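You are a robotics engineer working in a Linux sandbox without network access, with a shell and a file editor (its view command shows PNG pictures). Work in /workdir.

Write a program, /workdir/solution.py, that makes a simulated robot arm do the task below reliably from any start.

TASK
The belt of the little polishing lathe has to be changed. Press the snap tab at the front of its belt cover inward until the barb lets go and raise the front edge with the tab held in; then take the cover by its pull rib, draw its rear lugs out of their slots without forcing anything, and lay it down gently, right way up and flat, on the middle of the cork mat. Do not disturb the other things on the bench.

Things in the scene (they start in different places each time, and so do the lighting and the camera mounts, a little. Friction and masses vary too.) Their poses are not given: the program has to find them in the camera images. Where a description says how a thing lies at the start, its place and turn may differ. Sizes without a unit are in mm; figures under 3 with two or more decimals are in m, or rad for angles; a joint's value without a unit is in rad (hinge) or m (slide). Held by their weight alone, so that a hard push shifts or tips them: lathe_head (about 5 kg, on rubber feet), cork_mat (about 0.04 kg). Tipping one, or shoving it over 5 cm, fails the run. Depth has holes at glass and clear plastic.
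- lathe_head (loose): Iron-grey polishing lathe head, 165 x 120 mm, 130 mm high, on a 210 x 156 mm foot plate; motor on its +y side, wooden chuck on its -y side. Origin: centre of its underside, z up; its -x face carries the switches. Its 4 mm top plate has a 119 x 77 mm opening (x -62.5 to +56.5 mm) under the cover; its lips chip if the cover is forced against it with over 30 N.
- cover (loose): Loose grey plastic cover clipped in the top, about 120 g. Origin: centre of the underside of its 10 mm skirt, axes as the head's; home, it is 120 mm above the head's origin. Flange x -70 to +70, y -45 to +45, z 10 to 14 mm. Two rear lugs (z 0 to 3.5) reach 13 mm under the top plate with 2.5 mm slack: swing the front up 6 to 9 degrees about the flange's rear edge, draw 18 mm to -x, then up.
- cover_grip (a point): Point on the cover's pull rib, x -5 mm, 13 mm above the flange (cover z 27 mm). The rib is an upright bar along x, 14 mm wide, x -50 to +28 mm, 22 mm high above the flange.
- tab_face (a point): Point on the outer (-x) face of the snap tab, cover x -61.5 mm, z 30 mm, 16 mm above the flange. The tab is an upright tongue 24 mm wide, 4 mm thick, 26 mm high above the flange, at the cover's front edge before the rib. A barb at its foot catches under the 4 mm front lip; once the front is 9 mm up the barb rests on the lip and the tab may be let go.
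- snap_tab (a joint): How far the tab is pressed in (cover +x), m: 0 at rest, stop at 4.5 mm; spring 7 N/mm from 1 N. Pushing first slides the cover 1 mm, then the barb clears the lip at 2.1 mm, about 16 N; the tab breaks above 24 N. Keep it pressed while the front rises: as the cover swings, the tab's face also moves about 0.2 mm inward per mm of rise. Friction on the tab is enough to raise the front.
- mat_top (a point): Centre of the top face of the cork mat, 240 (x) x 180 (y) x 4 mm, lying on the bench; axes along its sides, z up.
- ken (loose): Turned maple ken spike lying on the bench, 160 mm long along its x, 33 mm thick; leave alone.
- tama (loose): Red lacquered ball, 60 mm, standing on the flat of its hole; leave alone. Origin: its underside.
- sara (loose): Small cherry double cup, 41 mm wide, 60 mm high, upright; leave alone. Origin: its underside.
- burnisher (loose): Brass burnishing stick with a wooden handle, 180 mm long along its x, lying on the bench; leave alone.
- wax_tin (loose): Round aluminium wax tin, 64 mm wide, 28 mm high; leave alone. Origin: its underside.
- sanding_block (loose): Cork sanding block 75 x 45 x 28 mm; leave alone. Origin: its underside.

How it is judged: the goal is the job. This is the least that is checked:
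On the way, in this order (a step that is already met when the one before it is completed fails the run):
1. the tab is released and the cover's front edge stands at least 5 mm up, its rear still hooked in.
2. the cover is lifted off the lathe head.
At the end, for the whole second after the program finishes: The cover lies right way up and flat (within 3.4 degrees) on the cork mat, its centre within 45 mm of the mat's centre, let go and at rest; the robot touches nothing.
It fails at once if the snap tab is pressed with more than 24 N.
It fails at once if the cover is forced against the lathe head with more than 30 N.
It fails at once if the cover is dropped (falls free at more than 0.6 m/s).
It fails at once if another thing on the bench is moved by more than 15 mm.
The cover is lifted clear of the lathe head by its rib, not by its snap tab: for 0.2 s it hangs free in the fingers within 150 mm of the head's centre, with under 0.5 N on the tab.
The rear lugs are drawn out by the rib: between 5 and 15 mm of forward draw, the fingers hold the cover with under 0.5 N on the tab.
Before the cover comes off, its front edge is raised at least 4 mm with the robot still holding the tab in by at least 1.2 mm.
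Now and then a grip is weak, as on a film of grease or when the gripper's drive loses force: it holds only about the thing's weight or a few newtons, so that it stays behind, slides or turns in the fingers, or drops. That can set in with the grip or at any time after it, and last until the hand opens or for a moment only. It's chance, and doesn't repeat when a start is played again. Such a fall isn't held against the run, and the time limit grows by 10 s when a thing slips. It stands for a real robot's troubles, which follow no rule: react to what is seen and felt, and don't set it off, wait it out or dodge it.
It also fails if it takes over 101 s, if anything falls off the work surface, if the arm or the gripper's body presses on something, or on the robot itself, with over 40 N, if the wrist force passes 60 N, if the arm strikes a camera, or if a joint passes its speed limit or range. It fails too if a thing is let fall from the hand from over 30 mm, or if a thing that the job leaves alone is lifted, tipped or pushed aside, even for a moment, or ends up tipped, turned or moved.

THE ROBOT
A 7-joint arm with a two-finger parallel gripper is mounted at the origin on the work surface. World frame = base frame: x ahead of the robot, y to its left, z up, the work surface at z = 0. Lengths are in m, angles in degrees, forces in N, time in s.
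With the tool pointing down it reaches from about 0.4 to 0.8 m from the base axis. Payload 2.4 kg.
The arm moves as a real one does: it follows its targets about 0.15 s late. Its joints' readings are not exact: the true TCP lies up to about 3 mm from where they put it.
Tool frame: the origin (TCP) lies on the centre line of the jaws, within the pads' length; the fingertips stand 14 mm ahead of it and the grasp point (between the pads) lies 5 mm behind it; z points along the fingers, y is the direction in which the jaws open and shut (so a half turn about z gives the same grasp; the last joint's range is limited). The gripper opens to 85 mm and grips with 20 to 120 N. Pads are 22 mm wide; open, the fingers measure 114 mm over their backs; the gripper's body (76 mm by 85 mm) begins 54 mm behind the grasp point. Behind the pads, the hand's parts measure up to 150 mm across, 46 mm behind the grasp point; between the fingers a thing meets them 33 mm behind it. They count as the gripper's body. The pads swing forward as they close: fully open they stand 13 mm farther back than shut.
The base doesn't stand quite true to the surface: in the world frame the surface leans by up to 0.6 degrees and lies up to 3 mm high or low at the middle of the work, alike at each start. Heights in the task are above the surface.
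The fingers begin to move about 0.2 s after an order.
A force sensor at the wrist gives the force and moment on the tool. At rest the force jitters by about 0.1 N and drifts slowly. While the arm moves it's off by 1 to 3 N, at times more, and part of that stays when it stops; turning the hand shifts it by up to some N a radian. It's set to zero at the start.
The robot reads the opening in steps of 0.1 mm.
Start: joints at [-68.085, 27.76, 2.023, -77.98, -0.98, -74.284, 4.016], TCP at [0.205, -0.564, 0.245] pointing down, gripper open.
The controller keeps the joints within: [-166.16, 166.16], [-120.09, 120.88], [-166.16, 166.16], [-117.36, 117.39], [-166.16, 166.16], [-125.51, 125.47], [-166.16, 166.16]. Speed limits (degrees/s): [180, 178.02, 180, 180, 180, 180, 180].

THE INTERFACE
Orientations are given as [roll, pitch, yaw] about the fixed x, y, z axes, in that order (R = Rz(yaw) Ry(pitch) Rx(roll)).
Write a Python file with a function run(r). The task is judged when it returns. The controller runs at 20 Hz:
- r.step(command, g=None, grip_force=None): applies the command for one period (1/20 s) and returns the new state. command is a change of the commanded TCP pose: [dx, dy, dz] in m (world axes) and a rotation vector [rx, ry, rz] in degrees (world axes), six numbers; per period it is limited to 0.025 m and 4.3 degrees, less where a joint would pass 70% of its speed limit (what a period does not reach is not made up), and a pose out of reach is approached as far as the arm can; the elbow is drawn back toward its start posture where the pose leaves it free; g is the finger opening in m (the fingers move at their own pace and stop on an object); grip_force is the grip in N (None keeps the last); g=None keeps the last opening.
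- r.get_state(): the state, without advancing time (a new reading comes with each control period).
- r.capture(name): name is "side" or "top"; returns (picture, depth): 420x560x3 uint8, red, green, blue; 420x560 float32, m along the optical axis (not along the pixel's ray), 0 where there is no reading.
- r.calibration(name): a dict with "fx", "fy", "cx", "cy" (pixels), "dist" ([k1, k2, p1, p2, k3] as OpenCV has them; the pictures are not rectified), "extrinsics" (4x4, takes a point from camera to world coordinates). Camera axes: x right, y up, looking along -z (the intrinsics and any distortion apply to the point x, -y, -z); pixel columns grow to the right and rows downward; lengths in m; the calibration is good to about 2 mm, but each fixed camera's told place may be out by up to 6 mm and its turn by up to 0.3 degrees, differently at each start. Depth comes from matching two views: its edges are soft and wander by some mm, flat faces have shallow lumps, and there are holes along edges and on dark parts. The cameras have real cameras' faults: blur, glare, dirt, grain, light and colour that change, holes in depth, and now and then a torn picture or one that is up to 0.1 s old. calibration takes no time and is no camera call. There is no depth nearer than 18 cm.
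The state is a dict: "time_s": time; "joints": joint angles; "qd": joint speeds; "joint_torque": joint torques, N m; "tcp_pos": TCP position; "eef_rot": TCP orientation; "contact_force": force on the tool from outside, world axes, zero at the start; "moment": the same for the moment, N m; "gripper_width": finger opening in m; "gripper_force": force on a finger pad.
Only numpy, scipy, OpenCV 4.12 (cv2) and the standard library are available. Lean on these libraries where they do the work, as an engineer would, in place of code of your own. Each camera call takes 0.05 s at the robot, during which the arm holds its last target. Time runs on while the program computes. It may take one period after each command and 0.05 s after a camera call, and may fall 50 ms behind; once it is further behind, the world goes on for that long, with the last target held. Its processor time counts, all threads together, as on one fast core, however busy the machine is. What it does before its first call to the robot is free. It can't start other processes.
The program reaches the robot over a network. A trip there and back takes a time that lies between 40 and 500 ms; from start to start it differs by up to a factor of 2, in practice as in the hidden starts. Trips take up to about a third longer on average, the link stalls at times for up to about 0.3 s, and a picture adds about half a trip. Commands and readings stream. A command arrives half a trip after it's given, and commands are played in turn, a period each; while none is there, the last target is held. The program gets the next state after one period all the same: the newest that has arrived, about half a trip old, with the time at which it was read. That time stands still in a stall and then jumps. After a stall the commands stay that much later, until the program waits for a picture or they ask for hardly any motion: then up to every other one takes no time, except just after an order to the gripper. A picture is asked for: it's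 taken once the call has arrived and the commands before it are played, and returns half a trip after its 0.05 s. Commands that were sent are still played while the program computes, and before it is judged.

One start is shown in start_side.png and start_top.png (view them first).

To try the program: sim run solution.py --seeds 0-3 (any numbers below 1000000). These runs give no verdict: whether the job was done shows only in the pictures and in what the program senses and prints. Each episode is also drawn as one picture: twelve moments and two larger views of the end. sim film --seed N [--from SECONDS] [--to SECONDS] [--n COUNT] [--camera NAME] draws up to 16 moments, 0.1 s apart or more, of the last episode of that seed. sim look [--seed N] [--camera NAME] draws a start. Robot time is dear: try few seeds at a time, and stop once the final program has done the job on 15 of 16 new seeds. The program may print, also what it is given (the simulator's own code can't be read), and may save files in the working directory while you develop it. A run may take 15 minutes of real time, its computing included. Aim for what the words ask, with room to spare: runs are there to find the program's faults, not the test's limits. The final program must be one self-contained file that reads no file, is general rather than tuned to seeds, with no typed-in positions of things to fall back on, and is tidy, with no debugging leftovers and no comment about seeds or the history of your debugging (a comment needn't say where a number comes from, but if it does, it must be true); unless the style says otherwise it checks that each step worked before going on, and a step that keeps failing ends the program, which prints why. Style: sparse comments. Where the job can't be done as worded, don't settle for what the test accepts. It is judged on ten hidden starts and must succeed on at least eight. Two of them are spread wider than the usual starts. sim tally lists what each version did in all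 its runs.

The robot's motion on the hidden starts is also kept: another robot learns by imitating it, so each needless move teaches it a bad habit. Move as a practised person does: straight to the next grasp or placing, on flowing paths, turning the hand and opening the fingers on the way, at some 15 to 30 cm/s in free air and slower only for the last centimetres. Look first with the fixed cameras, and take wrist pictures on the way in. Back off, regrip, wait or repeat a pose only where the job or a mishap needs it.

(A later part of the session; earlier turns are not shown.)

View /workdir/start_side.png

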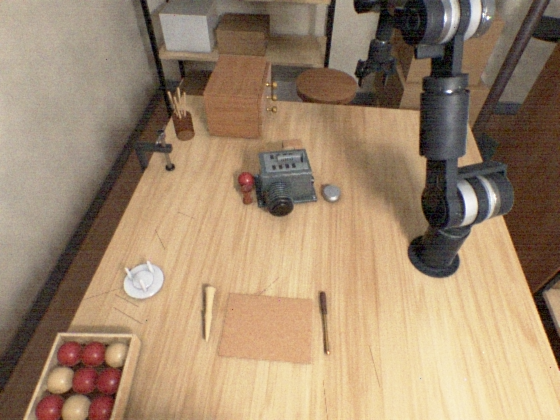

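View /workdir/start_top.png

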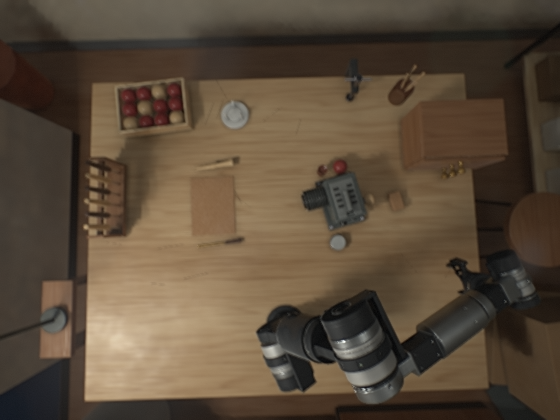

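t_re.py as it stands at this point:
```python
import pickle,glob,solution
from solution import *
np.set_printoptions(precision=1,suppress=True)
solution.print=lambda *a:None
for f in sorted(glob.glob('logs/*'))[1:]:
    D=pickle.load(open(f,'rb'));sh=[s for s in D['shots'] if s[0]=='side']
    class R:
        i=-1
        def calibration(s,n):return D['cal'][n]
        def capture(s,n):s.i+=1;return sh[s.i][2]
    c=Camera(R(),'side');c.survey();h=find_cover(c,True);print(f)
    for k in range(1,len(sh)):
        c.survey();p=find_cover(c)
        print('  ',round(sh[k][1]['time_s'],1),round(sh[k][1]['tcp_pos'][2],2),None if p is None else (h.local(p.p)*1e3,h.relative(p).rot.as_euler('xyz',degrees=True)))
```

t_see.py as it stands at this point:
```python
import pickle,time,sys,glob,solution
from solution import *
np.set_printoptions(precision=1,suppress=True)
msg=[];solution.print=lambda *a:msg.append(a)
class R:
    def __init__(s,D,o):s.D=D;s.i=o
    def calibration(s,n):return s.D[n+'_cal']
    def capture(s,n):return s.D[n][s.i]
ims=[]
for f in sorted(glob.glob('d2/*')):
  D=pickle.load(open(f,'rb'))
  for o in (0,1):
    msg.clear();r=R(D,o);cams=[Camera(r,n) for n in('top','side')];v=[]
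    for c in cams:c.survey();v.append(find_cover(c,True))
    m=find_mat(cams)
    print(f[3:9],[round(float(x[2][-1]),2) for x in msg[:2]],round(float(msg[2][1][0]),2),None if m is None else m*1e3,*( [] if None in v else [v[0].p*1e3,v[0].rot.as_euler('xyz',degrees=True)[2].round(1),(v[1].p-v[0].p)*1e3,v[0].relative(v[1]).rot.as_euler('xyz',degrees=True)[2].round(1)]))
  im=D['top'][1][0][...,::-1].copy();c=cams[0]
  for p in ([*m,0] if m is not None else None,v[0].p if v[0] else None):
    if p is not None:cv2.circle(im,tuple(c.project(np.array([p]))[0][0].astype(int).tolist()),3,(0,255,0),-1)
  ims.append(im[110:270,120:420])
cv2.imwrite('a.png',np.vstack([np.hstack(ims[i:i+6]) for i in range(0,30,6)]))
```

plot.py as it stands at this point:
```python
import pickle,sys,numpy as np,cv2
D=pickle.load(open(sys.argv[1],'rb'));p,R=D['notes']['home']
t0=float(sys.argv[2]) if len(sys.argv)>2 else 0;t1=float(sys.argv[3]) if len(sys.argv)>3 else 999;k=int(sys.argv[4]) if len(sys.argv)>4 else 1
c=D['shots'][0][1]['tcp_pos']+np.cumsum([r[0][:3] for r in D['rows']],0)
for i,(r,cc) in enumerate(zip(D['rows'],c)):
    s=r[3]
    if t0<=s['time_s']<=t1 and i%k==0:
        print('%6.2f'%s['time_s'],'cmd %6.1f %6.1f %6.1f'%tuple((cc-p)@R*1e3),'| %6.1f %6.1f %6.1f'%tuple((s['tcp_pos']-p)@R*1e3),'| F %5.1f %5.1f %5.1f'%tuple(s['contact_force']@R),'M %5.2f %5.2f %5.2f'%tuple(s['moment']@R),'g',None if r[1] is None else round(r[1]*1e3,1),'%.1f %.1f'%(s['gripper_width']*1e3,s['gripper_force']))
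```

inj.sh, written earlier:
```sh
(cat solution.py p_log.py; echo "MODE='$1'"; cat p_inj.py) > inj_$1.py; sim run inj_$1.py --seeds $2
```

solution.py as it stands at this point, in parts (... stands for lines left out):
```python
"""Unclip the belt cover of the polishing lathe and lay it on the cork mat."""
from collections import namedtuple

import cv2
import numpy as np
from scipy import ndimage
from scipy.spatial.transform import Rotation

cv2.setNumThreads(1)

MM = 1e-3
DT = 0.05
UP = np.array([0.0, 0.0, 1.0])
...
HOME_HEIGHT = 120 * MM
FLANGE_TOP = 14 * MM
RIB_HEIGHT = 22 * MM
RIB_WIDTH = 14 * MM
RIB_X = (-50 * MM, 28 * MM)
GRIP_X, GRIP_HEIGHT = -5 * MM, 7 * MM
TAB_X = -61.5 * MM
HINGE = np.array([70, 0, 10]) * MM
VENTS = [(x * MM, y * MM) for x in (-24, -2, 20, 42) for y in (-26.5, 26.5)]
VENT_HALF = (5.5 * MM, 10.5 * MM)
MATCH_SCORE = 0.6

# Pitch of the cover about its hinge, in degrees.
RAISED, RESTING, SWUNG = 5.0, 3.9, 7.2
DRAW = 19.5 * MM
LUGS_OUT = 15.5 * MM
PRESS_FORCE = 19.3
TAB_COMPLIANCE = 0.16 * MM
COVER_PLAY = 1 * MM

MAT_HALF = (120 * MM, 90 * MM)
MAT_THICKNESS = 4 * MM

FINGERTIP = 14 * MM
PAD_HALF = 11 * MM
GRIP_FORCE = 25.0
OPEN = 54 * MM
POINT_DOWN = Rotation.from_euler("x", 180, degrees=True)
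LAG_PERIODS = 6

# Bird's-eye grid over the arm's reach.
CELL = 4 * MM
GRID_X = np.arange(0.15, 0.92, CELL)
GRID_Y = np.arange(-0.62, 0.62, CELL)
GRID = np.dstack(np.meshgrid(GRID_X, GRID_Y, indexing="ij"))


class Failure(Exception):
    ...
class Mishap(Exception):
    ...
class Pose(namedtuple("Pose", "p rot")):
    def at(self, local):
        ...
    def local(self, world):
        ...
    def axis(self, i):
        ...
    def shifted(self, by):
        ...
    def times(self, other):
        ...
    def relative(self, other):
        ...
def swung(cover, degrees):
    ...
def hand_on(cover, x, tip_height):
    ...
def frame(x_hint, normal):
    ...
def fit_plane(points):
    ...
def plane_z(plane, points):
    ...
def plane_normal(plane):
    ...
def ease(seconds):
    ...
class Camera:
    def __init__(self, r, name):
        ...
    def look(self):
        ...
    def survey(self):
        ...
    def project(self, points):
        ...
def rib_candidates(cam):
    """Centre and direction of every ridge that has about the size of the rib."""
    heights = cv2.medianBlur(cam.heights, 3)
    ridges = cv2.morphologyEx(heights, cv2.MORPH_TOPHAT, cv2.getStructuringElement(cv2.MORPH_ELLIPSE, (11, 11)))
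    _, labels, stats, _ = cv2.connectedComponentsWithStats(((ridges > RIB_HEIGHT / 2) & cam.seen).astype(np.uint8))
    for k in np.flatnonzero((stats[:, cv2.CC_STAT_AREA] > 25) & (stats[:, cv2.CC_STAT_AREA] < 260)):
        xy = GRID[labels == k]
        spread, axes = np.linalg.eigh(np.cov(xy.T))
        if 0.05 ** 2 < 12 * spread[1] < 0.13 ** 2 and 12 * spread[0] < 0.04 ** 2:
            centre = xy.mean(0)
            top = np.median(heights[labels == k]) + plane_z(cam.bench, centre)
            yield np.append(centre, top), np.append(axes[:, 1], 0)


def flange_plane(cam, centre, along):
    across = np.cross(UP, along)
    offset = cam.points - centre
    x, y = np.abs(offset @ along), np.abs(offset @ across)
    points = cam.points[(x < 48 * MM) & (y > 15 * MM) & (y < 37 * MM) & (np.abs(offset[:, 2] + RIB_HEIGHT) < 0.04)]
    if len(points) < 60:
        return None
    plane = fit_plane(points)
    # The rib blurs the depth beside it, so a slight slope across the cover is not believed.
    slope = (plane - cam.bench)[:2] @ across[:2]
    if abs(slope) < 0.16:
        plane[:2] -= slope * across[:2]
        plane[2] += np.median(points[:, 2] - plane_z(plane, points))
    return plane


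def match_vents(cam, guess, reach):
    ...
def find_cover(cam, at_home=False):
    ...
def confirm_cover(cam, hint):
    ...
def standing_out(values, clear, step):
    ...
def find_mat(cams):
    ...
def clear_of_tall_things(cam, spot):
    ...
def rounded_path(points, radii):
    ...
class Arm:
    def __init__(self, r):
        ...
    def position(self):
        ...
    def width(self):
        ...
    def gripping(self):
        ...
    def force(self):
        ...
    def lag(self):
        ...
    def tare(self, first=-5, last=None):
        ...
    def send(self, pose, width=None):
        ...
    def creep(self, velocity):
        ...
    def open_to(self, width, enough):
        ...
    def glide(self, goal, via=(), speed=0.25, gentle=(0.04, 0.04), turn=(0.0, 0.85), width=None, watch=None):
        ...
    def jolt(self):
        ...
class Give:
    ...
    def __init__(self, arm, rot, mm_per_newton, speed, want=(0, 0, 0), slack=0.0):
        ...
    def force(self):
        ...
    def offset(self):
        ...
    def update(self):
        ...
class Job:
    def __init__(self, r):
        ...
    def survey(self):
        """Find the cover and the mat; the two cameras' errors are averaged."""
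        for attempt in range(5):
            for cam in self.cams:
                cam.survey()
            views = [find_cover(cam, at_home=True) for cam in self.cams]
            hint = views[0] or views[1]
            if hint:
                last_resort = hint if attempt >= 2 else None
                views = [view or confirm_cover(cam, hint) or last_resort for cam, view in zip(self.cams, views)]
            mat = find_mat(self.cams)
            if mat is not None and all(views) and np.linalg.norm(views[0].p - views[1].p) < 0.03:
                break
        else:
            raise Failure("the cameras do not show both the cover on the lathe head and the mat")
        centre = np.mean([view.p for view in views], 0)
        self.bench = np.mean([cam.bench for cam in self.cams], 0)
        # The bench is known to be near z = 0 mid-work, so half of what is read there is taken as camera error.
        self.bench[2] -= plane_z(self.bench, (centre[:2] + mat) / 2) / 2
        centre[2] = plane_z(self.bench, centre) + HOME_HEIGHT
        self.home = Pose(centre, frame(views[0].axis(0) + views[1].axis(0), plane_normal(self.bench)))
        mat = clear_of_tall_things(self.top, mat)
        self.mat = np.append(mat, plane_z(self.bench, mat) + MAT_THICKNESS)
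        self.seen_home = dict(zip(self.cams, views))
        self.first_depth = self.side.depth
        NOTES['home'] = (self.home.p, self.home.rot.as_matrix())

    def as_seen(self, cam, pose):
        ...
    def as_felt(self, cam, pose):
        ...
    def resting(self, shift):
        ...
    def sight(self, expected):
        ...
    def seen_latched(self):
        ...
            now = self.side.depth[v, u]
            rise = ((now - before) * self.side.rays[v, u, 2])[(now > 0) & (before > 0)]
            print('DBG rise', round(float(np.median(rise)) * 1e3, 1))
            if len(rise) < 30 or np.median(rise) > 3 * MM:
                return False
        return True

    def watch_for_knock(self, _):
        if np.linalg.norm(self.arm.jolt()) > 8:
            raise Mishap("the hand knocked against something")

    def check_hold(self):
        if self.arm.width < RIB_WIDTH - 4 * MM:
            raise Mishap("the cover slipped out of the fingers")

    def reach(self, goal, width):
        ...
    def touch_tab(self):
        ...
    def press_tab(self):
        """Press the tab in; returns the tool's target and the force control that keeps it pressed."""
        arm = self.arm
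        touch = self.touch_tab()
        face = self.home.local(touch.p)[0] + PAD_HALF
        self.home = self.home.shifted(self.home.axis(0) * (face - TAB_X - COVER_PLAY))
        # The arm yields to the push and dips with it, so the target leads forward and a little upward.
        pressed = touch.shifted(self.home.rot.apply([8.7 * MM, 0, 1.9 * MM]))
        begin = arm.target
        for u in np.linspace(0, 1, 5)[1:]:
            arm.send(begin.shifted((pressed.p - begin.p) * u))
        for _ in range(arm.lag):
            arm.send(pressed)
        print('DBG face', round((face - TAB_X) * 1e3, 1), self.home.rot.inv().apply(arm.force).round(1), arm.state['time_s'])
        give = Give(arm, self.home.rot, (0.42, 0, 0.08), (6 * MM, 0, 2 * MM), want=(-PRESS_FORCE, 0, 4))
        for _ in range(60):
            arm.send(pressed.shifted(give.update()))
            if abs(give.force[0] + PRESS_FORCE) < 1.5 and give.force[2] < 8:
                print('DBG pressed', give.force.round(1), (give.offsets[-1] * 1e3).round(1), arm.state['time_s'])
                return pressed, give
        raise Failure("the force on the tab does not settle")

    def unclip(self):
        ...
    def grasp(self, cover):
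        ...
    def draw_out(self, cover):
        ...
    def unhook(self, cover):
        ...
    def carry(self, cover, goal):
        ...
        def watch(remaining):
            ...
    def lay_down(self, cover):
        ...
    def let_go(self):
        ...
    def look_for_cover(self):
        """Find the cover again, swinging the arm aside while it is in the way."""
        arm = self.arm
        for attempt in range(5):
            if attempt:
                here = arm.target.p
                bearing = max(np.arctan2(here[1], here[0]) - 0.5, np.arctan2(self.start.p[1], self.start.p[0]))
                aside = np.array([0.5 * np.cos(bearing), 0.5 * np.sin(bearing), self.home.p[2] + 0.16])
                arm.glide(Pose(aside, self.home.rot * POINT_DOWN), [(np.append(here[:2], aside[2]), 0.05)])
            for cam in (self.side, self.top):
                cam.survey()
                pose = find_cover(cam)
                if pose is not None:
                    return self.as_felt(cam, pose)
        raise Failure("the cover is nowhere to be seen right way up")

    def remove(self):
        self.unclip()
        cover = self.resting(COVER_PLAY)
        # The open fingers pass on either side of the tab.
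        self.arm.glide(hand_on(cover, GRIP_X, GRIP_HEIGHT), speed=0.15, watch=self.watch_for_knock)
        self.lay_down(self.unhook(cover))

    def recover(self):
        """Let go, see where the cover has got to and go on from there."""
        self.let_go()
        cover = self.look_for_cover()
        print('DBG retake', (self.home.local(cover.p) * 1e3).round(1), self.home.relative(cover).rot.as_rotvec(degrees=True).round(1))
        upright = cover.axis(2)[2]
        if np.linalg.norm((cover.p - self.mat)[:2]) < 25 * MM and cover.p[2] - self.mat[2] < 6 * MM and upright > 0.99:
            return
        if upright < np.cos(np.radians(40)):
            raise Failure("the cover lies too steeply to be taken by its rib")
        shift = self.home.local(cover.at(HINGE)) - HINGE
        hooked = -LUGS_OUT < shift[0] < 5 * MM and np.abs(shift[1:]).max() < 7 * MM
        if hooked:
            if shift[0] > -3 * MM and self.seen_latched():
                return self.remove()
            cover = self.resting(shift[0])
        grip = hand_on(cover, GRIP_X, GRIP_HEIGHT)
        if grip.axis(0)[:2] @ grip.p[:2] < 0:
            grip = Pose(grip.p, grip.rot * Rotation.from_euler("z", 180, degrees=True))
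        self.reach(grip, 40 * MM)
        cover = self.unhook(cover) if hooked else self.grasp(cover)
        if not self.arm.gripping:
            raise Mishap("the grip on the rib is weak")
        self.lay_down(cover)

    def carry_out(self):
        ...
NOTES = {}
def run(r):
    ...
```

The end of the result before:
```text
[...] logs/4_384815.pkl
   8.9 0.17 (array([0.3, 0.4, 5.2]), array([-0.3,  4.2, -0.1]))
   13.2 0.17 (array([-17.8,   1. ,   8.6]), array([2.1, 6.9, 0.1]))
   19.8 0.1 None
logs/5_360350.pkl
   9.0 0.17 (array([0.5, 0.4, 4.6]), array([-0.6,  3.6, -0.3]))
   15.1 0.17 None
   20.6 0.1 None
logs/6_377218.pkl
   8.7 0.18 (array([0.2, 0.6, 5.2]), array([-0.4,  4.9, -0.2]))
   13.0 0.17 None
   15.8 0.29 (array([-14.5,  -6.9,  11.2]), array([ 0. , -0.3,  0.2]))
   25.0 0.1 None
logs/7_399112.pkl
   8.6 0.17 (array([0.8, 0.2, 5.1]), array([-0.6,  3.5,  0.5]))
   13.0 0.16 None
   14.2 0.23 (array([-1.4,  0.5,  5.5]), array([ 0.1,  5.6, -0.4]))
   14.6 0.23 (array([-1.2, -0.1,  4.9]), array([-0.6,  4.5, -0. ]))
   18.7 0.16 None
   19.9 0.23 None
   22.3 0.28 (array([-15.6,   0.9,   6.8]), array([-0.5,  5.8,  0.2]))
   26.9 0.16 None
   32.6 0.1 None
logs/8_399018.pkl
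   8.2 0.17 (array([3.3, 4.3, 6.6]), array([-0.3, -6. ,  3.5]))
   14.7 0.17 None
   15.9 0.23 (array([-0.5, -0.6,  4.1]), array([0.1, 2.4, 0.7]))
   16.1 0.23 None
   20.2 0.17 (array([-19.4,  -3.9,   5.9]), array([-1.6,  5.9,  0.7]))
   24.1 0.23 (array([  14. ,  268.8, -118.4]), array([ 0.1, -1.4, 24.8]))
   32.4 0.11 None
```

```bash
cd /workdir; cat > t_re2.py <<'E'
import pickle,glob,solution
from solution import *
solution.print=lambda *a:None
ims=[]
for f,t in(('logs/7*',19.9),('logs/8*',16.1),('logs/8*',32.4),('logs/3*',19.5),('logs/7*',22.3)):
    D=pickle.load(open(glob.glob(f)[0],'rb'));sh=[s for s in D['shots'] if s[0]=='side' and abs(s[1]['time_s']-t)<.06][0]
    class R:
        def calibration(s,n):return D['cal'][n]
        def capture(s,n):return sh[2]
    c=Camera(R(),'side');c.survey();p=sh[1]['tcp_pos'] if t!=22.3 else D['notes']['home'][0];i,j=((p[:2]-GRID[0,0])/CELL).astype(int)
    h=cv2.medianBlur(c.heights,3);r=cv2.morphologyEx(h, cv2.MORPH_TOPHAT, cv2.getStructuringElement(cv2.MORPH_ELLIPSE, (11, 11)))
    sl=np.s_[i-35:i+35,j-35:j+35]
    a=cv2.applyColorMap(np.clip(h[sl]/.2*255,0,255).astype('u1'),2);a[~c.seen[sl]]=0
    b=cv2.applyColorMap(np.clip(r[sl]/.022*255,0,255).astype('u1'),2);b[~c.seen[sl]]=0
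    ims.append(cv2.resize(np.vstack([a,b]),None,fx=5,fy=5,interpolation=0))
cv2.imwrite('a.png',np.hstack(ims))
E
python t_re2.py
```

View /workdir/a.png

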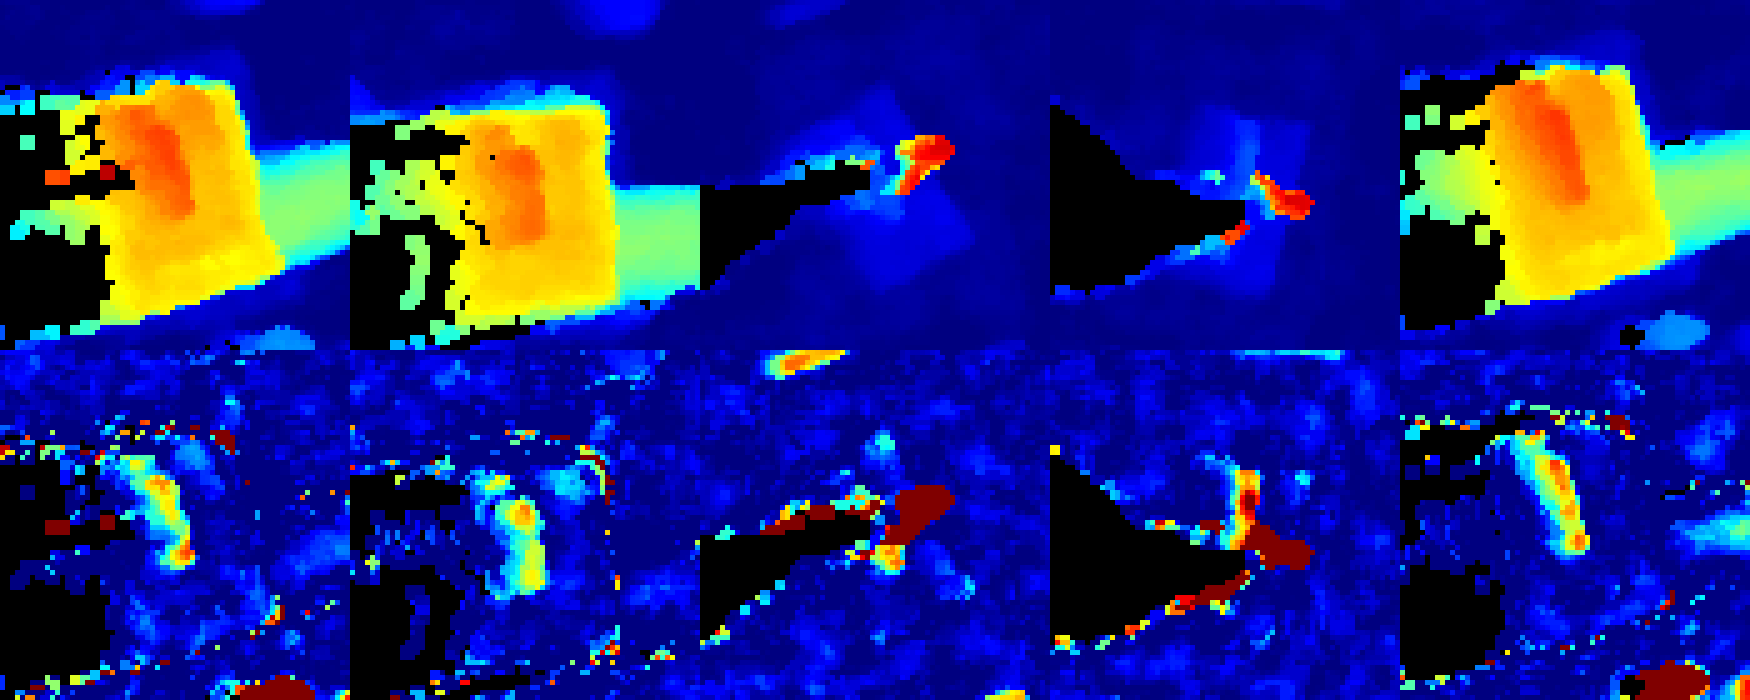

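```bash
cd /workdir; python - <<'E'
s=open('solution.py').read()
s=s.replace("(ridges > RIB_HEIGHT / 2)","(ridges > 9 * MM)").replace("np.median(heights[labels == k])","np.percentile(heights[labels == k], 80)")
open('solution.py','w').write(s)
E
python t_re.py | tail -18; python t_see.py | cut -c1-22 | awk '{print $2,$3}' | tr '\n' ' '
(sed 's/^PRESS_FORCE = 19.3/PRESS_FORCE = 12.5/; s/\[8.7 \* MM, 0, 1.9 \* MM\]/[(8.7 if PRESS_FORCE > 15 else 5.5) * MM, 0, 1.5 * MM]/; s/^        self.let_go()\n        cover/X/' solution.py; cat p_log.py; echo '
_rec=Job.recover
def _r2(s):
    globals()["PRESS_FORCE"]=19.3
    return _rec(s)
Job.recover=_r2') > inj_latch.py
sh inj.sh edge 109 & sh inj.sh descent 127 & sim run inj_latch.py --seeds 113 & wait
```

```text
logs/7_399112.pkl
   8.6 0.17 None
   13.0 0.16 None
   14.2 0.23 (array([-1.3,  0.2,  5.4]), array([-0.1,  5.5, -0.2]))
   14.6 0.23 (array([-1.1, -0.2,  5. ]), array([-0.6,  4.2,  0.2]))
   18.7 0.16 None
   19.9 0.23 (array([-15.9,  -0.4,   6.2]), array([-1. ,  6.8,  0.1]))
   22.3 0.28 (array([-15.3,   1. ,   7. ]), array([-0.7,  5.1,  0.5]))
   26.9 0.16 None
   32.6 0.1 None
logs/8_399018.pkl
   8.2 0.17 (array([2.6, 2.9, 5.6]), array([-0.1, -3.8,  2.5]))
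   14.7 0.17 None
   15.9 0.23 (array([-0.5, -0.4,  4.2]), array([0. , 2.3, 0.7]))
   16.1 0.23 (array([-0.1, -1.1,  3.6]), array([-0.1,  1.2,  1.2]))
   20.2 0.17 None
   24.1 0.23 (array([  13.9,  269. , -118.5]), array([ 0.1, -1.5, 24.9]))
   32.4 0.11 None
[0.74, 0.95] [0.73, 0.95] [0.94, 0.93] [0.94, 0.91] [0.93, 0.98] [0.93, 0.97] [0.95, 0.95] [0.95, 0.97] [0.94, 0.95] [0.94, 0.94] [0.92, 0.92] [0.91, 0.93] [0.95, 0.9] [0.96, 0.89] [0.93, 0.95] [0.91, 0.95] [0.95, 0.9] [0.94, 0.92] [0.92, 0.86] [0.93, 0.96] [0.96, 0.98] [0.97, 0.98] [0.95, 0.89] [0.94, 0.9] [0.91, 0.96] [0.93, 0.95] [0.91, 0.94] [0.92, 0.95] [0.95, 0.91] [0.96, 0.91] [0.95, 0.93] [0.93, 0.93] [0.97, 0.95] [0.97, 0.91] [0.88, 0.83] [0.88, 0.9] [0.88, 0.95] [0.88, 0.93] [0.91, 0.95] [0.9, 0.95] [0.93, 0.9] [0.93, 0.92] [0.96, 0.9] [0.97, 0.92] [0.95, 0.98] [0.95, 0.97] [0.95, 0.96] [0.96, 0.95] [0.88, 0.95] [0.87, 0.96] [0.95, 0.92] [0.92, 0.92] [0.9, 0.93] [0.93, 0.9] [0.94, 0.87] [0.94, 0.87] [0.94, 0.91] [0.95, 0.92] [0.86, 0.93] [0.86, 0.96] seed 113: ran (20.05 s, 0.22 s of it while the program computed)
  peaks (forces smoothed over 0.04 s; joint_speed as a share of its limit): {'wrist_N': 13.97, 'joint_speed': 0.19}
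  printed:
    DBG find top [0.0, 0.57, 0.93]
    DBG find side [0.0, 0.47, 0.93]
    DBG mat (2.1833391189575195, array([0.51 , 0.316]))
    DBG face -5.2 [-10.1  -0.6   0.9] 5.1917
    DBG pressed [-11.3  -0.5   1.4] [ 1.1  0.  -0.3] 5.5917
    DBG raised [-13.3  -0.7   2.6] 6.6917
    DBG rise 6.3
    DBG grasp [ 0. -0.  0.] 9.8917
    DBG sight 11.7 0.92 [1.4 0.2 0. ]
    DBG touch 0.7 [-0.3  0.1  1.7] 17.3833
    DBG sight 18.4 0.92 [ 0.3  0.9 -0. ]
    The cover lies on the mat.
    logs/9_371692.pkl
seed 113 drawn, picture: /workdir/pics/film_46_113.png
1 run
seed 127: ran (23.5 s, 0.41 s of it while the program computed)
  peaks (forces smoothed over 0.04 s; joint_speed as a share of its limit): {'wrist_N': 42.85, 'joint_speed': 0.18}
  printed:
    DBG find top [0.0, 0.43, 0.96]
    DBG find side [0.0, 0.39, 0.92]
    DBG mat (1.6786904335021973, array([0.446, 0.3  ]))
    DBG face 0.6 [-14.5   2.1   2. ] 5.925
    DBG pressed [-18.    3.1   4.1] [ 2.4  0.  -0.2] 6.575
    DBG raised [-19.9   2.1   4.5] 7.675
    DBG rise 6.6
    DBG grasp [ 0.  -3.4  1. ] 11.6083
    DBG sight 13.4 0.82 [ 1.5 -0.2 -0. ]
    INJECT descent 16.9417
    17.7 s: the cover slipped out of the fingers
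    DBG find side [0.0, 0.09, 0.15]
    DBG find top [0.35, 0.37, 0.42]
    DBG find side [0.46, 0.46, 0.95]
    DBG retake [ -24.5  521.6 -116.4] [-0.2 -2.9 -1.8]
    The cover lies on the mat.
    logs/10_380373.pkl
seed 127 drawn, picture: /workdir/pics/film_47_127.png
1 run
seed 109: ran (43.43 s, 0.99 s of it while the program computed)
  peaks (forces smoothed over 0.04 s; joint_speed as a share of its limit): {'wrist_N': 30.09, 'joint_speed': 0.41}
  printed:
    DBG find top [0.0, 0.0, 0.92]
    DBG find side [0.0, 0.37, 0.96]
    DBG mat (1.6622111797332764, array([ 0.558, -0.18 ]))
    DBG face 3.8 [-17.6  -0.4   5.4] 6.3417
    DBG pressed [-17.9  -0.5   4.9] [0.7 0.  0.1] 6.5917
    DBG raised [-19.8  -1.7   4.8] 7.6917
    DBG rise 7.1
    DBG grasp [0.  0.8 0. ] 11.025
    DBG sight 12.8 0.94 [ 1.1 -0.8 -0. ]
    INJECT edge 14.4
    15.2 s: the cover slipped out of the fingers
    DBG find side [0.42, 0.44, 0.83]
    DBG retake [ -58.2 -155.8 -112. ] [ -3.3 -12.  -28.9]
    18.3 s: the hand knocked against something
    DBG find side [0.0]
    DBG find top [0.2, 0.22, 0.28]
    DBG find side [0.0, 0.41, 0.41]
    DBG find top [0.26, 0.28, 0.77]
    DBG retake [ -55.6 -159.3 -118. ] [ -0.1  -0.1 -34.9]
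    24.3 s: the hand knocked against something
    DBG find side [0.32, 0.33, 0.36]
    DBG find top [0.22, 0.28, 0.28]
    DBG find side [0.44, 0.45, 0.87]
    DBG retake [ -57.2 -158.5 -115. ] [ -2.5  -6.8 -32.7]
    30.2 s: the hand knocked against something
    DBG find side [0.25, 0.34, 0.39]
    DBG find top [0.22, 0.26, 0.26]
    DBG find side [0.35, 0.39, 0.88]
    DBG retake [ -57.9 -158.  -114. ] [ -2.3  -7.3 -31.6]
    36.1 s: the hand knocked against something
    DBG find side [0.0, 0.34, 0.38]
    DBG find top [0.3, 0.31, 0.4]
    DBG find side [0.37, 0.37, 0.86]
    DBG retake [ -56.7 -158.1 -114. ] [ -2.4  -8.2 -33.4]
    42.0 s: the hand knocked against something
    Stopped: the cover could not be moved in six tries
    logs/11_375499.pkl
seed 109 drawn, picture: /workdir/pics/film_48_109.png
1 run
```

```bash
cd /workdir; python plot.py logs/10_* 16.8 18.6 1; python plot.py logs/11_* 17.6 19 2; sim film --seed 109 --from 14.4 --to 25 --n 12
```

View /workdir/pics/film_48_109.png

```text
 16.84 cmd  -29.9  502.8  -12.4 |  -30.0  495.0   49.3 | F  -0.4  -0.1  -1.6 M  0.04  0.00  0.03 g None 13.2 27.0
 16.89 cmd  -29.9  502.7  -23.6 |  -30.1  498.9   39.5 | F  -0.7  -1.4  -0.8 M  0.05  0.02  0.02 g None 13.2 27.0
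 16.94 cmd  -29.9  502.7  -32.9 |  -30.2  501.7   29.0 | F  -1.3  -0.8  -0.5 M  0.05  0.01  0.03 g None 13.2 27.0
 16.99 cmd  -29.9  502.6  -40.7 |  -30.2  503.4   17.8 | F  -0.8  -0.4  -0.7 M  0.04  0.00  0.04 g 20.0 13.2 27.0
 17.04 cmd  -29.9  502.5  -47.0 |  -30.3  504.3    6.1 | F  -1.2  -0.5  -0.4 M  0.03 -0.02  0.01 g 20.0 13.2 27.0
 17.09 cmd  -29.9  502.5  -52.2 |  -30.5  504.6   -5.7 | F  -1.5  -1.4  -1.0 M  0.01  0.01  0.02 g 20.0 13.2 27.0
 17.14 cmd  -29.9  502.5  -56.5 |  -30.8  504.6  -16.8 | F  -1.0  -1.6  -1.3 M -0.00  0.00  0.02 g 20.0 13.2 26.9
 17.19 cmd  -29.9  502.4  -60.0 |  -31.1  504.4  -26.6 | F  -0.8  -1.5  -1.9 M  0.01 -0.01  0.03 g 20.0 13.2 26.9
 17.24 cmd  -30.0  502.4  -62.8 |  -31.3  504.3  -35.1 | F  -0.4  -1.8  -2.2 M -0.01  0.00  0.03 g 20.0 13.2 26.9
 17.29 cmd  -30.0  502.4  -65.2 |  -31.3  504.2  -42.1 | F  -1.1  -1.6  -0.5 M -0.00 -0.01  0.02 g 20.0 15.5 0.0
 17.34 cmd  -30.0  502.4  -67.1 |  -31.1  504.0  -47.7 | F  -0.5  -1.6   0.0 M -0.00 -0.01  0.02 g 0.0 19.8 0.0
 17.39 cmd  -30.0  502.3  -68.7 |  -30.6  503.7  -52.3 | F  -0.7  -1.5   0.2 M  0.01  0.02  0.03 g None 20.0 0.0
 17.44 cmd  -30.0  502.3  -70.0 |  -30.3  503.3  -56.2 | F  -0.4  -1.6  -0.7 M -0.00 -0.02  0.03 g None 20.0 0.0
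 17.49 cmd  -30.0  502.3  -71.0 |  -30.0  502.8  -59.4 | F  -0.8  -1.4  -0.5 M  0.01 -0.01 -0.00 g None 20.0 0.0
 17.54 cmd  -30.0  502.3  -71.9 |  -29.8  502.4  -62.1 | F  -0.6  -1.7  -0.4 M -0.01 -0.02  0.03 g None 20.0 0.0
 17.59 cmd  -30.0  502.3  -72.6 |  -29.8  502.3  -64.3 | F  -0.7  -1.4  -0.3 M -0.00 -0.01  0.03 g None 20.0 0.0
 17.64 cmd  -30.0  502.3  -73.2 |  -29.8  502.2  -66.2 | F  -0.5  -1.3  -0.6 M  0.01  0.00  0.01 g None 17.6 0.0
 17.69 cmd  -30.0  502.3  -73.8 |  -29.8  502.2  -67.7 | F  -0.7  -1.6  -0.5 M -0.00  0.00  0.02 g None 10.4 0.0
 17.74 cmd  -30.0  502.3  -74.4 |  -29.5  502.1  -68.5 | F  -2.6   6.2  23.1 M  1.42  0.46  0.00 g None 3.1 12.4
 17.79 cmd  -30.0  502.3  -74.4 |  -29.4  502.3  -68.6 | F  -4.1  -2.1  24.6 M -0.23  0.64  0.04 g 40.0 0.3 12.4
 17.84 cmd  -30.0  502.3  -74.4 |  -29.4  502.3  -68.6 | F  -6.4  -0.7  29.8 M  0.13  1.01  0.05 g 40.0 0.1 15.0
 17.89 cmd  -30.0  502.3  -74.4 |  -29.3  502.3  -68.6 | F  -7.9  -0.9  35.5 M  0.11  1.33  0.05 g 40.0 0.1 17.8
 17.94 cmd  -30.0  502.3  -74.4 |  -29.3  502.3  -68.7 | F  -9.4  -1.1  39.8 M  0.08  1.59  0.06 g 40.0 0.1 19.9
 17.99 cmd  -30.0  502.3  -74.4 |  -29.3  502.3  -68.7 | F -10.1  -1.4  41.4 M  0.05  1.71  0.04 g 40.0 0.1 20.7
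 18.04 cmd  -30.0  502.3  -74.4 |  -29.3  502.3  -68.7 | F -10.3  -1.4  41.9 M  0.04  1.75  0.04 g 40.0 0.1 20.9
 18.09 cmd  -30.0  502.3  -74.4 |  -29.3  502.2  -68.7 | F -10.0  -3.3  43.6 M -0.29  1.45  0.05 g 40.0 2.4 22.2
 18.14 cmd  -30.0  502.3  -74.4 |  -28.8  501.0  -68.7 | F  -6.4 -17.1  40.2 M -2.76  0.88  0.05 g 40.0 9.3 20.2
 18.19 cmd  -30.0  502.3  -74.4 |  -28.3  498.6  -68.7 | F  -4.7 -14.8  37.8 M -2.16  0.80  0.04 g 40.0 17.0 18.9
 18.24 cmd  -30.0  502.3  -74.4 |  -27.9  496.9  -68.9 | F  -2.9 -13.4  32.2 M -1.83  0.36  0.04 g 40.0 24.6 16.1
 18.29 cmd  -30.0  502.3  -72.0 |  -27.5  496.7  -69.4 | F  -1.3 -11.1  24.9 M -1.33  0.05  0.01 g None 32.1 12.4
 18.34 cmd  -30.0  502.3  -69.6 |  -27.6  497.6  -70.1 | F  -0.2  -8.2  19.2 M -0.92 -0.12 -0.03 g None 39.1 9.8
 18.39 cmd  -30.0  502.3  -66.5 |  -27.6  498.0  -70.3 | F  -1.8 -11.4  26.8 M -1.31  0.16  0.01 g None 40.0 13.5
 18.44 cmd  -30.0  502.3  -62.7 |  -27.6  497.9  -70.2 | F  -1.5 -10.7  22.4 M -1.29  0.12  0.00 g None 40.0 11.1
 18.49 cmd  -30.0  502.3  -57.8 |  -27.7  498.1  -70.1 | F   0.4  -8.0  15.8 M -0.83 -0.22 -0.04 g None 40.0 7.8
 18.54 cmd  -30.0  502.3  -51.6 |  -28.2  499.1  -70.0 | F   1.2  -2.4   3.2 M -0.15 -0.22 -0.01 g None 40.0 1.4
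 18.59 cmd  -30.0  502.3  -43.8 |  -30.0  500.3  -69.4 | F  -0.7  -1.1  -0.1 M  0.01 -0.00  0.04 g None 40.0 0.0
 17.68 cmd  -77.3 -142.4   15.8 |  -74.1 -146.6   70.6 | F  -0.1  -0.1   0.7 M  0.08  0.09 -0.04 g 40.0 40.0 0.0
 17.78 cmd  -76.2 -143.1  -11.5 |  -75.4 -141.6   50.7 | F  -0.3  -1.3   1.2 M  0.06  0.10 -0.01 g 40.0 40.0 0.0
 17.88 cmd  -73.9 -144.5  -33.6 |  -76.0 -140.5   25.2 | F   0.2  -1.8   0.2 M  0.06  0.13 -0.01 g 40.0 40.0 0.0
 17.98 cmd  -71.7 -145.8  -49.0 |  -75.9 -140.9   -1.7 | F  -0.5  -0.5  -0.6 M  0.06  0.11 -0.03 g 40.0 40.0 0.0
 18.08 cmd  -69.9 -146.8  -59.3 |  -74.7 -142.0  -25.0 | F   0.7  -1.2  -0.6 M  0.07  0.14 -0.00 g 40.0 40.0 0.0
 18.18 cmd  -68.6 -147.6  -66.3 |  -72.7 -142.7  -42.4 | F   0.7  -0.4  -0.4 M  0.08  0.14 -0.02 g 40.0 40.0 0.0
 18.28 cmd  -67.7 -148.1  -70.9 |  -72.6 -144.0  -54.1 | F -24.3   1.3  17.8 M  0.74  2.33  0.56 g 40.0 40.0 0.0
 18.38 cmd  -68.6 -147.6  -66.2 |  -73.7 -146.2  -62.6 | F -19.7  -2.5  11.4 M  0.10  2.04  0.35 g None 40.0 0.0
 18.48 cmd  -69.9 -146.8  -59.5 |  -73.5 -147.1  -68.1 | F -12.9  -1.9  -0.7 M -0.07  1.86  0.24 g None 40.0 0.0
 18.58 cmd  -71.9 -145.7  -48.6 |  -73.6 -147.2  -67.7 | F -10.8  -1.4  -0.6 M -0.04  1.54  0.21 g None 40.0 0.0
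 18.68 cmd  -74.9 -143.9  -32.7 |  -72.4 -146.6  -61.7 | F   0.1  -1.2  -0.6 M  0.07  0.11 -0.03 g None 40.0 0.0
 18.78 cmd  -77.3 -142.5  -19.9 |  -72.5 -145.6  -50.5 | F   0.1  -1.0  -0.7 M  0.06  0.13 -0.02 g None 40.0 0.0
 18.88 cmd  -79.0 -141.6  -11.1 |  -74.3 -144.3  -35.6 | F  -0.1  -0.5   0.1 M  0.06  0.12 -0.01 g None 40.0 0.0
picture: /workdir/pics/part_0_109.png
```

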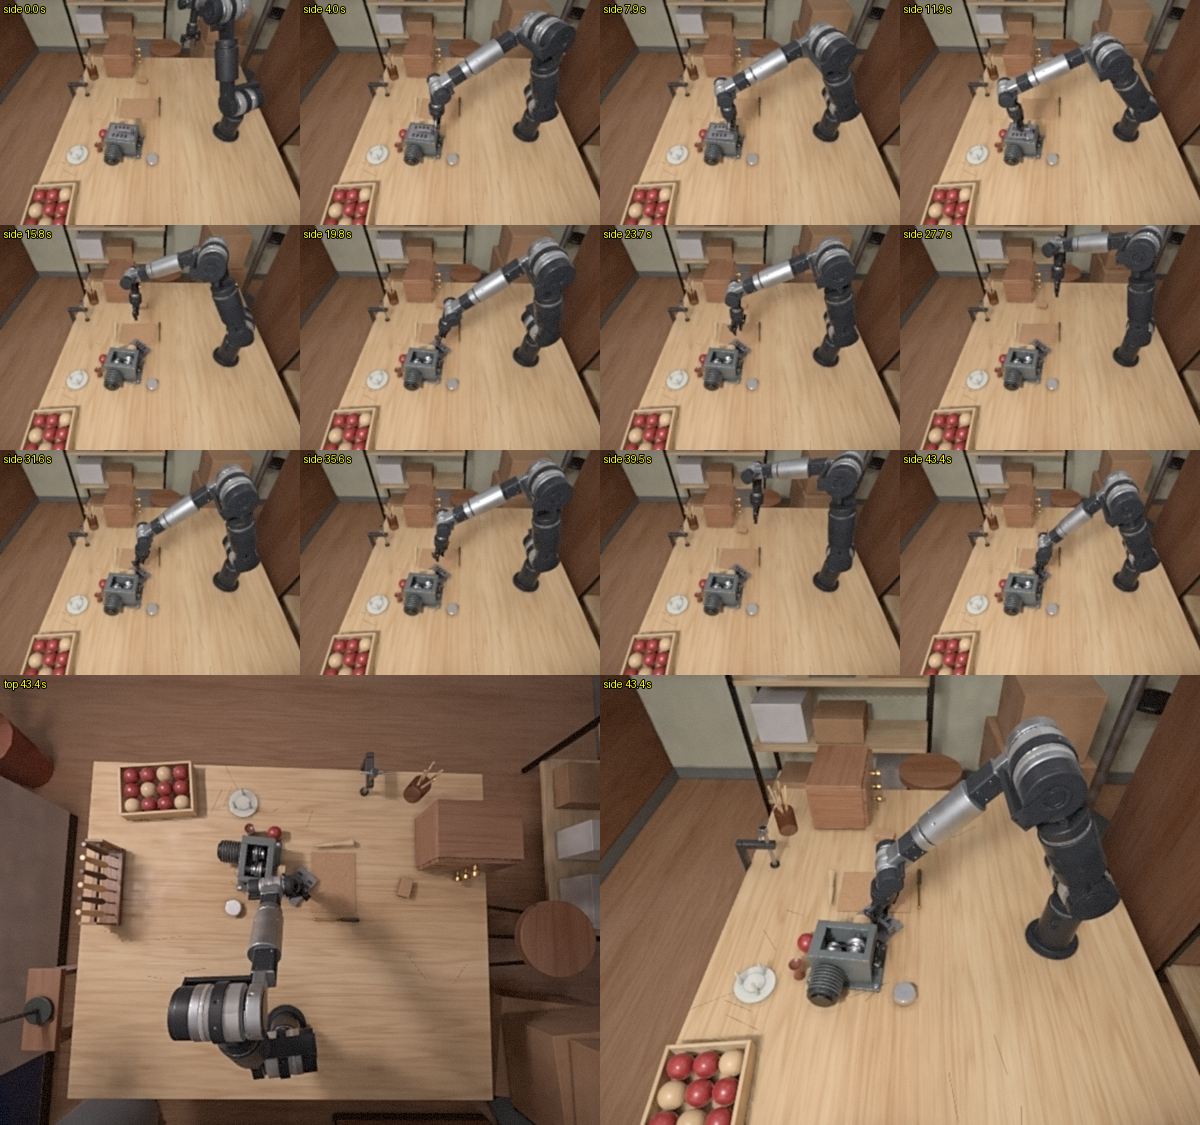

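```bash
cd /workdir; python - <<'E'
s=open('solution.py').read()
def rep(a,b):
    global s
    assert s.count(a)==1,a
    s=s.replace(a,b)
rep("from scipy.spatial.transform","from scipy.spatial import KDTree\nfrom scipy.spatial.transform")
rep("PRESS_FORCE = 19.3","PRESS_FORCE = 19.0")
rep('''    def watch_for_knock(self, _):
        if np.linalg.norm(self.arm.jolt()) > 8:
            raise Mishap("the hand knocked against something")
''','''    def flinch(self, reason):
        """The arm lags its target, so on the way down the target is taken back before it presses on."""
        arm = self.arm
        arm.send(arm.target.shifted(UP * np.clip(arm.position[2] + 8 * MM - arm.target.p[2], 0, 20 * MM)))
        raise Mishap(reason)

    def watch_for_knock(self, _):
        if np.linalg.norm(self.arm.jolt()) > 8:
            self.flinch("the hand knocked against something")
''')
rep('''            raise Mishap("the cover slipped out of the fingers")''','''            self.flinch("the cover slipped out of the fingers")''')
rep('''    plane = fit_plane(points)
''','''    height = np.median(points[:, 2] - plane_z(cam.bench, points))
    if height < FLANGE_TOP + MAT_THICKNESS + 4 * MM:
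        return cam.bench + [0, 0, height]
    plane = fit_plane(points)
''')
rep("for cam in (self.side, self.top):","for cam in self.cams:")
rep("        self.first_depth = self.side.depth\n","        self.first_depth, self.first_heights = self.side.depth, cv2.medianBlur(self.top.heights, 3)\n")
rep('''    def remove(self):''','''    def roomy_grip(self, cover):
        """The grip on the rib of a fallen cover, slid and leant as needed to keep the hand off tall things."""
        layers = [np.insert(GRID[self.first_heights > z], 2, z, axis=1) for z in np.arange(0.04, 0.14, 0.01)]
        things = KDTree(np.vstack(layers) + self.home.p - self.seen_home[self.top].p)
        behind = np.arange(0, 0.2, 0.01)
        half_x, half_y = (np.interp(behind, HAND_OUTLINE[0], half) for half in HAND_OUTLINE[1:])
        rim = [(u, v) for u in np.linspace(-1, 1, 5) for v in np.linspace(-1, 1, 9) if max(abs(u), abs(v)) == 1]
        hand = np.vstack([np.column_stack([u * half_x, v * half_y, FINGERTIP - behind]) for u, v in rim])
        options = []
        for lean in (0, -15, 15, -30, 30):
            turn = Rotation.from_euler("y", lean, degrees=True)
            for x in (GRIP_X, GRIP_X - 18 * MM, GRIP_X + 18 * MM):
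                tip = np.array([x, 0, FLANGE_TOP + GRIP_HEIGHT + PAD_HALF * np.sin(np.radians(abs(lean)))])
                grip = cover.times(Pose(tip + turn.apply(UP * FINGERTIP), turn * POINT_DOWN))
                options.append((min(things.query(grip.at(hand), distance_upper_bound=0.02)[0].min(), 12 * MM), grip))
        return max(options, key=lambda option: option[0])[1]

    def remove(self):''')
rep('''        grip = hand_on(cover, GRIP_X, GRIP_HEIGHT)
        if grip''','''        grip = self.roomy_grip(cover) if shift[2] < -0.02 else hand_on(cover, GRIP_X, GRIP_HEIGHT)
        print('DBG grip', cover.local(grip.p).round(3), cover.relative(grip).rot.as_euler('xyz', degrees=True).round())
        if grip''')
rep("LAG_PERIODS = 6\n","LAG_PERIODS = 6\n# Distance behind the fingertips, half thickness and half width of the part-open hand.\nHAND_OUTLINE = np.array([(0, 30, 65, 80, 110), (11, 12, 20, 38, 38), (34, 36, 70, 66, 44)]) * MM\n")
open('solution.py','w').write(s)
E
sh inj.sh edge 109 & sh inj.sh descent 127 & sh inj.sh edge 102 & wait
```

```text
seed 127: ran (20.56 s, 0.28 s of it while the program computed)
  peaks (forces smoothed over 0.04 s; joint_speed as a share of its limit): {'wrist_N': 35.01, 'joint_speed': 0.16}
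  printed:
    DBG find top [0.0, 0.43, 0.96]
    DBG find side [0.0, 0.39, 0.92]
    DBG mat (1.6786904335021973, array([0.446, 0.3  ]))
    DBG face 0.6 [-14.4   2.1   2. ] 5.9167
    DBG pressed [-17.6   3.    3.7] [ 2.2  0.  -0.2] 6.5167
    DBG raised [-19.3   2.2   4.4] 7.6167
    DBG rise 5.4
    DBG grasp [ 0.  -3.2  1. ] 11.55
    DBG sight 13.3 0.81 [ 1.1 -0.1 -0. ]
    INJECT descent 16.8833
    17.7 s: the cover slipped out of the fingers
    DBG find top [0.35, 0.5, 0.78]
    DBG retake [ -27.8  505.6 -118. ] [ 0.   0.  -1.4]
    The cover lies on the mat.
    logs/12_380373.pkl
seed 127 drawn, picture: /workdir/pics/film_50_127.png
1 run
seed 102: ran (25.15 s, 0.34 s of it while the program computed)
  peaks (forces smoothed over 0.04 s; joint_speed as a share of its limit): {'wrist_N': 19.9, 'joint_speed': 0.21}
  printed:
    DBG find top [0.0, 0.36, 0.95]
    DBG find side [0.0, 0.43, 0.94]
    DBG mat (1.9832000732421875, array([0.47, 0.14]))
    DBG face -3.0 [-15.8   1.6   3.8] 4.975
    DBG pressed [-17.7   1.9   4.4] [ 1.2  0.  -0. ] 5.375
    DBG raised [-19.2   0.8   4.4] 6.475
    DBG rise 6.1
    DBG grasp [0. 0. 0.] 9.5
    DBG sight 11.3 0.96 [0.5 1.5 0. ]
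    INJECT edge 12.8333
    13.6 s: the cover slipped out of the fingers
    DBG find top [0.34, 0.4, 0.89]
    DBG retake [ -82.5  198.5 -120.9] [ 0.  -0.   4.7]
    DBG grip [-0.005  0.     0.035] [180.   0.   0.]
    DBG grasp [0.  0.  0.3] 18.1833
    DBG touch -0.2 [-0.1  0.4  1.9] 22.6333
    DBG sight 23.6 0.91 [ 3.5  1.1 -0. ]
    The cover lies on the mat.
    logs/13_370196.pkl
seed 109: ran (26.15 s, 0.23 s of it while the program computed)
  peaks (forces smoothed over 0.04 s; joint_speed as a share of its limit): {'wrist_N': 20.26, 'joint_speed': 0.27}
  printed:
    DBG find top [0.0, 0.23, 0.93]
    DBG find side [0.0, 0.37, 0.95]
    DBG mat (1.6125811338424683, array([ 0.558, -0.18 ]))
    DBG face 3.8 [-17.5  -0.3   5.3] 6.3
    DBG pressed [-17.5  -0.5   5.2] [0.3 0.  0. ] 6.35
    DBG raised [-19.2  -2.4   5. ] 7.45
    DBG rise 5.9
    DBG grasp [0.  0.6 0. ] 10.625
    DBG sight 12.4 0.93 [ 1.2 -1.3 -0. ]
    INJECT edge 14.0
    14.8 s: the cover slipped out of the fingers
    DBG find top [0.29, 0.43, 0.73]
    DBG retake [ -59.2 -161.  -119.6] [ -0.    0.  -38.5]
    DBG grip [0.017 0.    0.037] [180.  15.   0.]
    DBG grasp [0. 0. 0.] 19.3333
    DBG touch 0.5 [ 0.1 -0.3  1.5] 23.6333
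    DBG sight 24.6 0.93 [ 1.  -1.3  0. ]
    The cover lies on the mat.
    logs/14_375499.pkl
seed 102 drawn, picture: /workdir/pics/film_49_102.png
1 run
seed 109 drawn, picture: /workdir/pics/film_51_109.png
1 run
```

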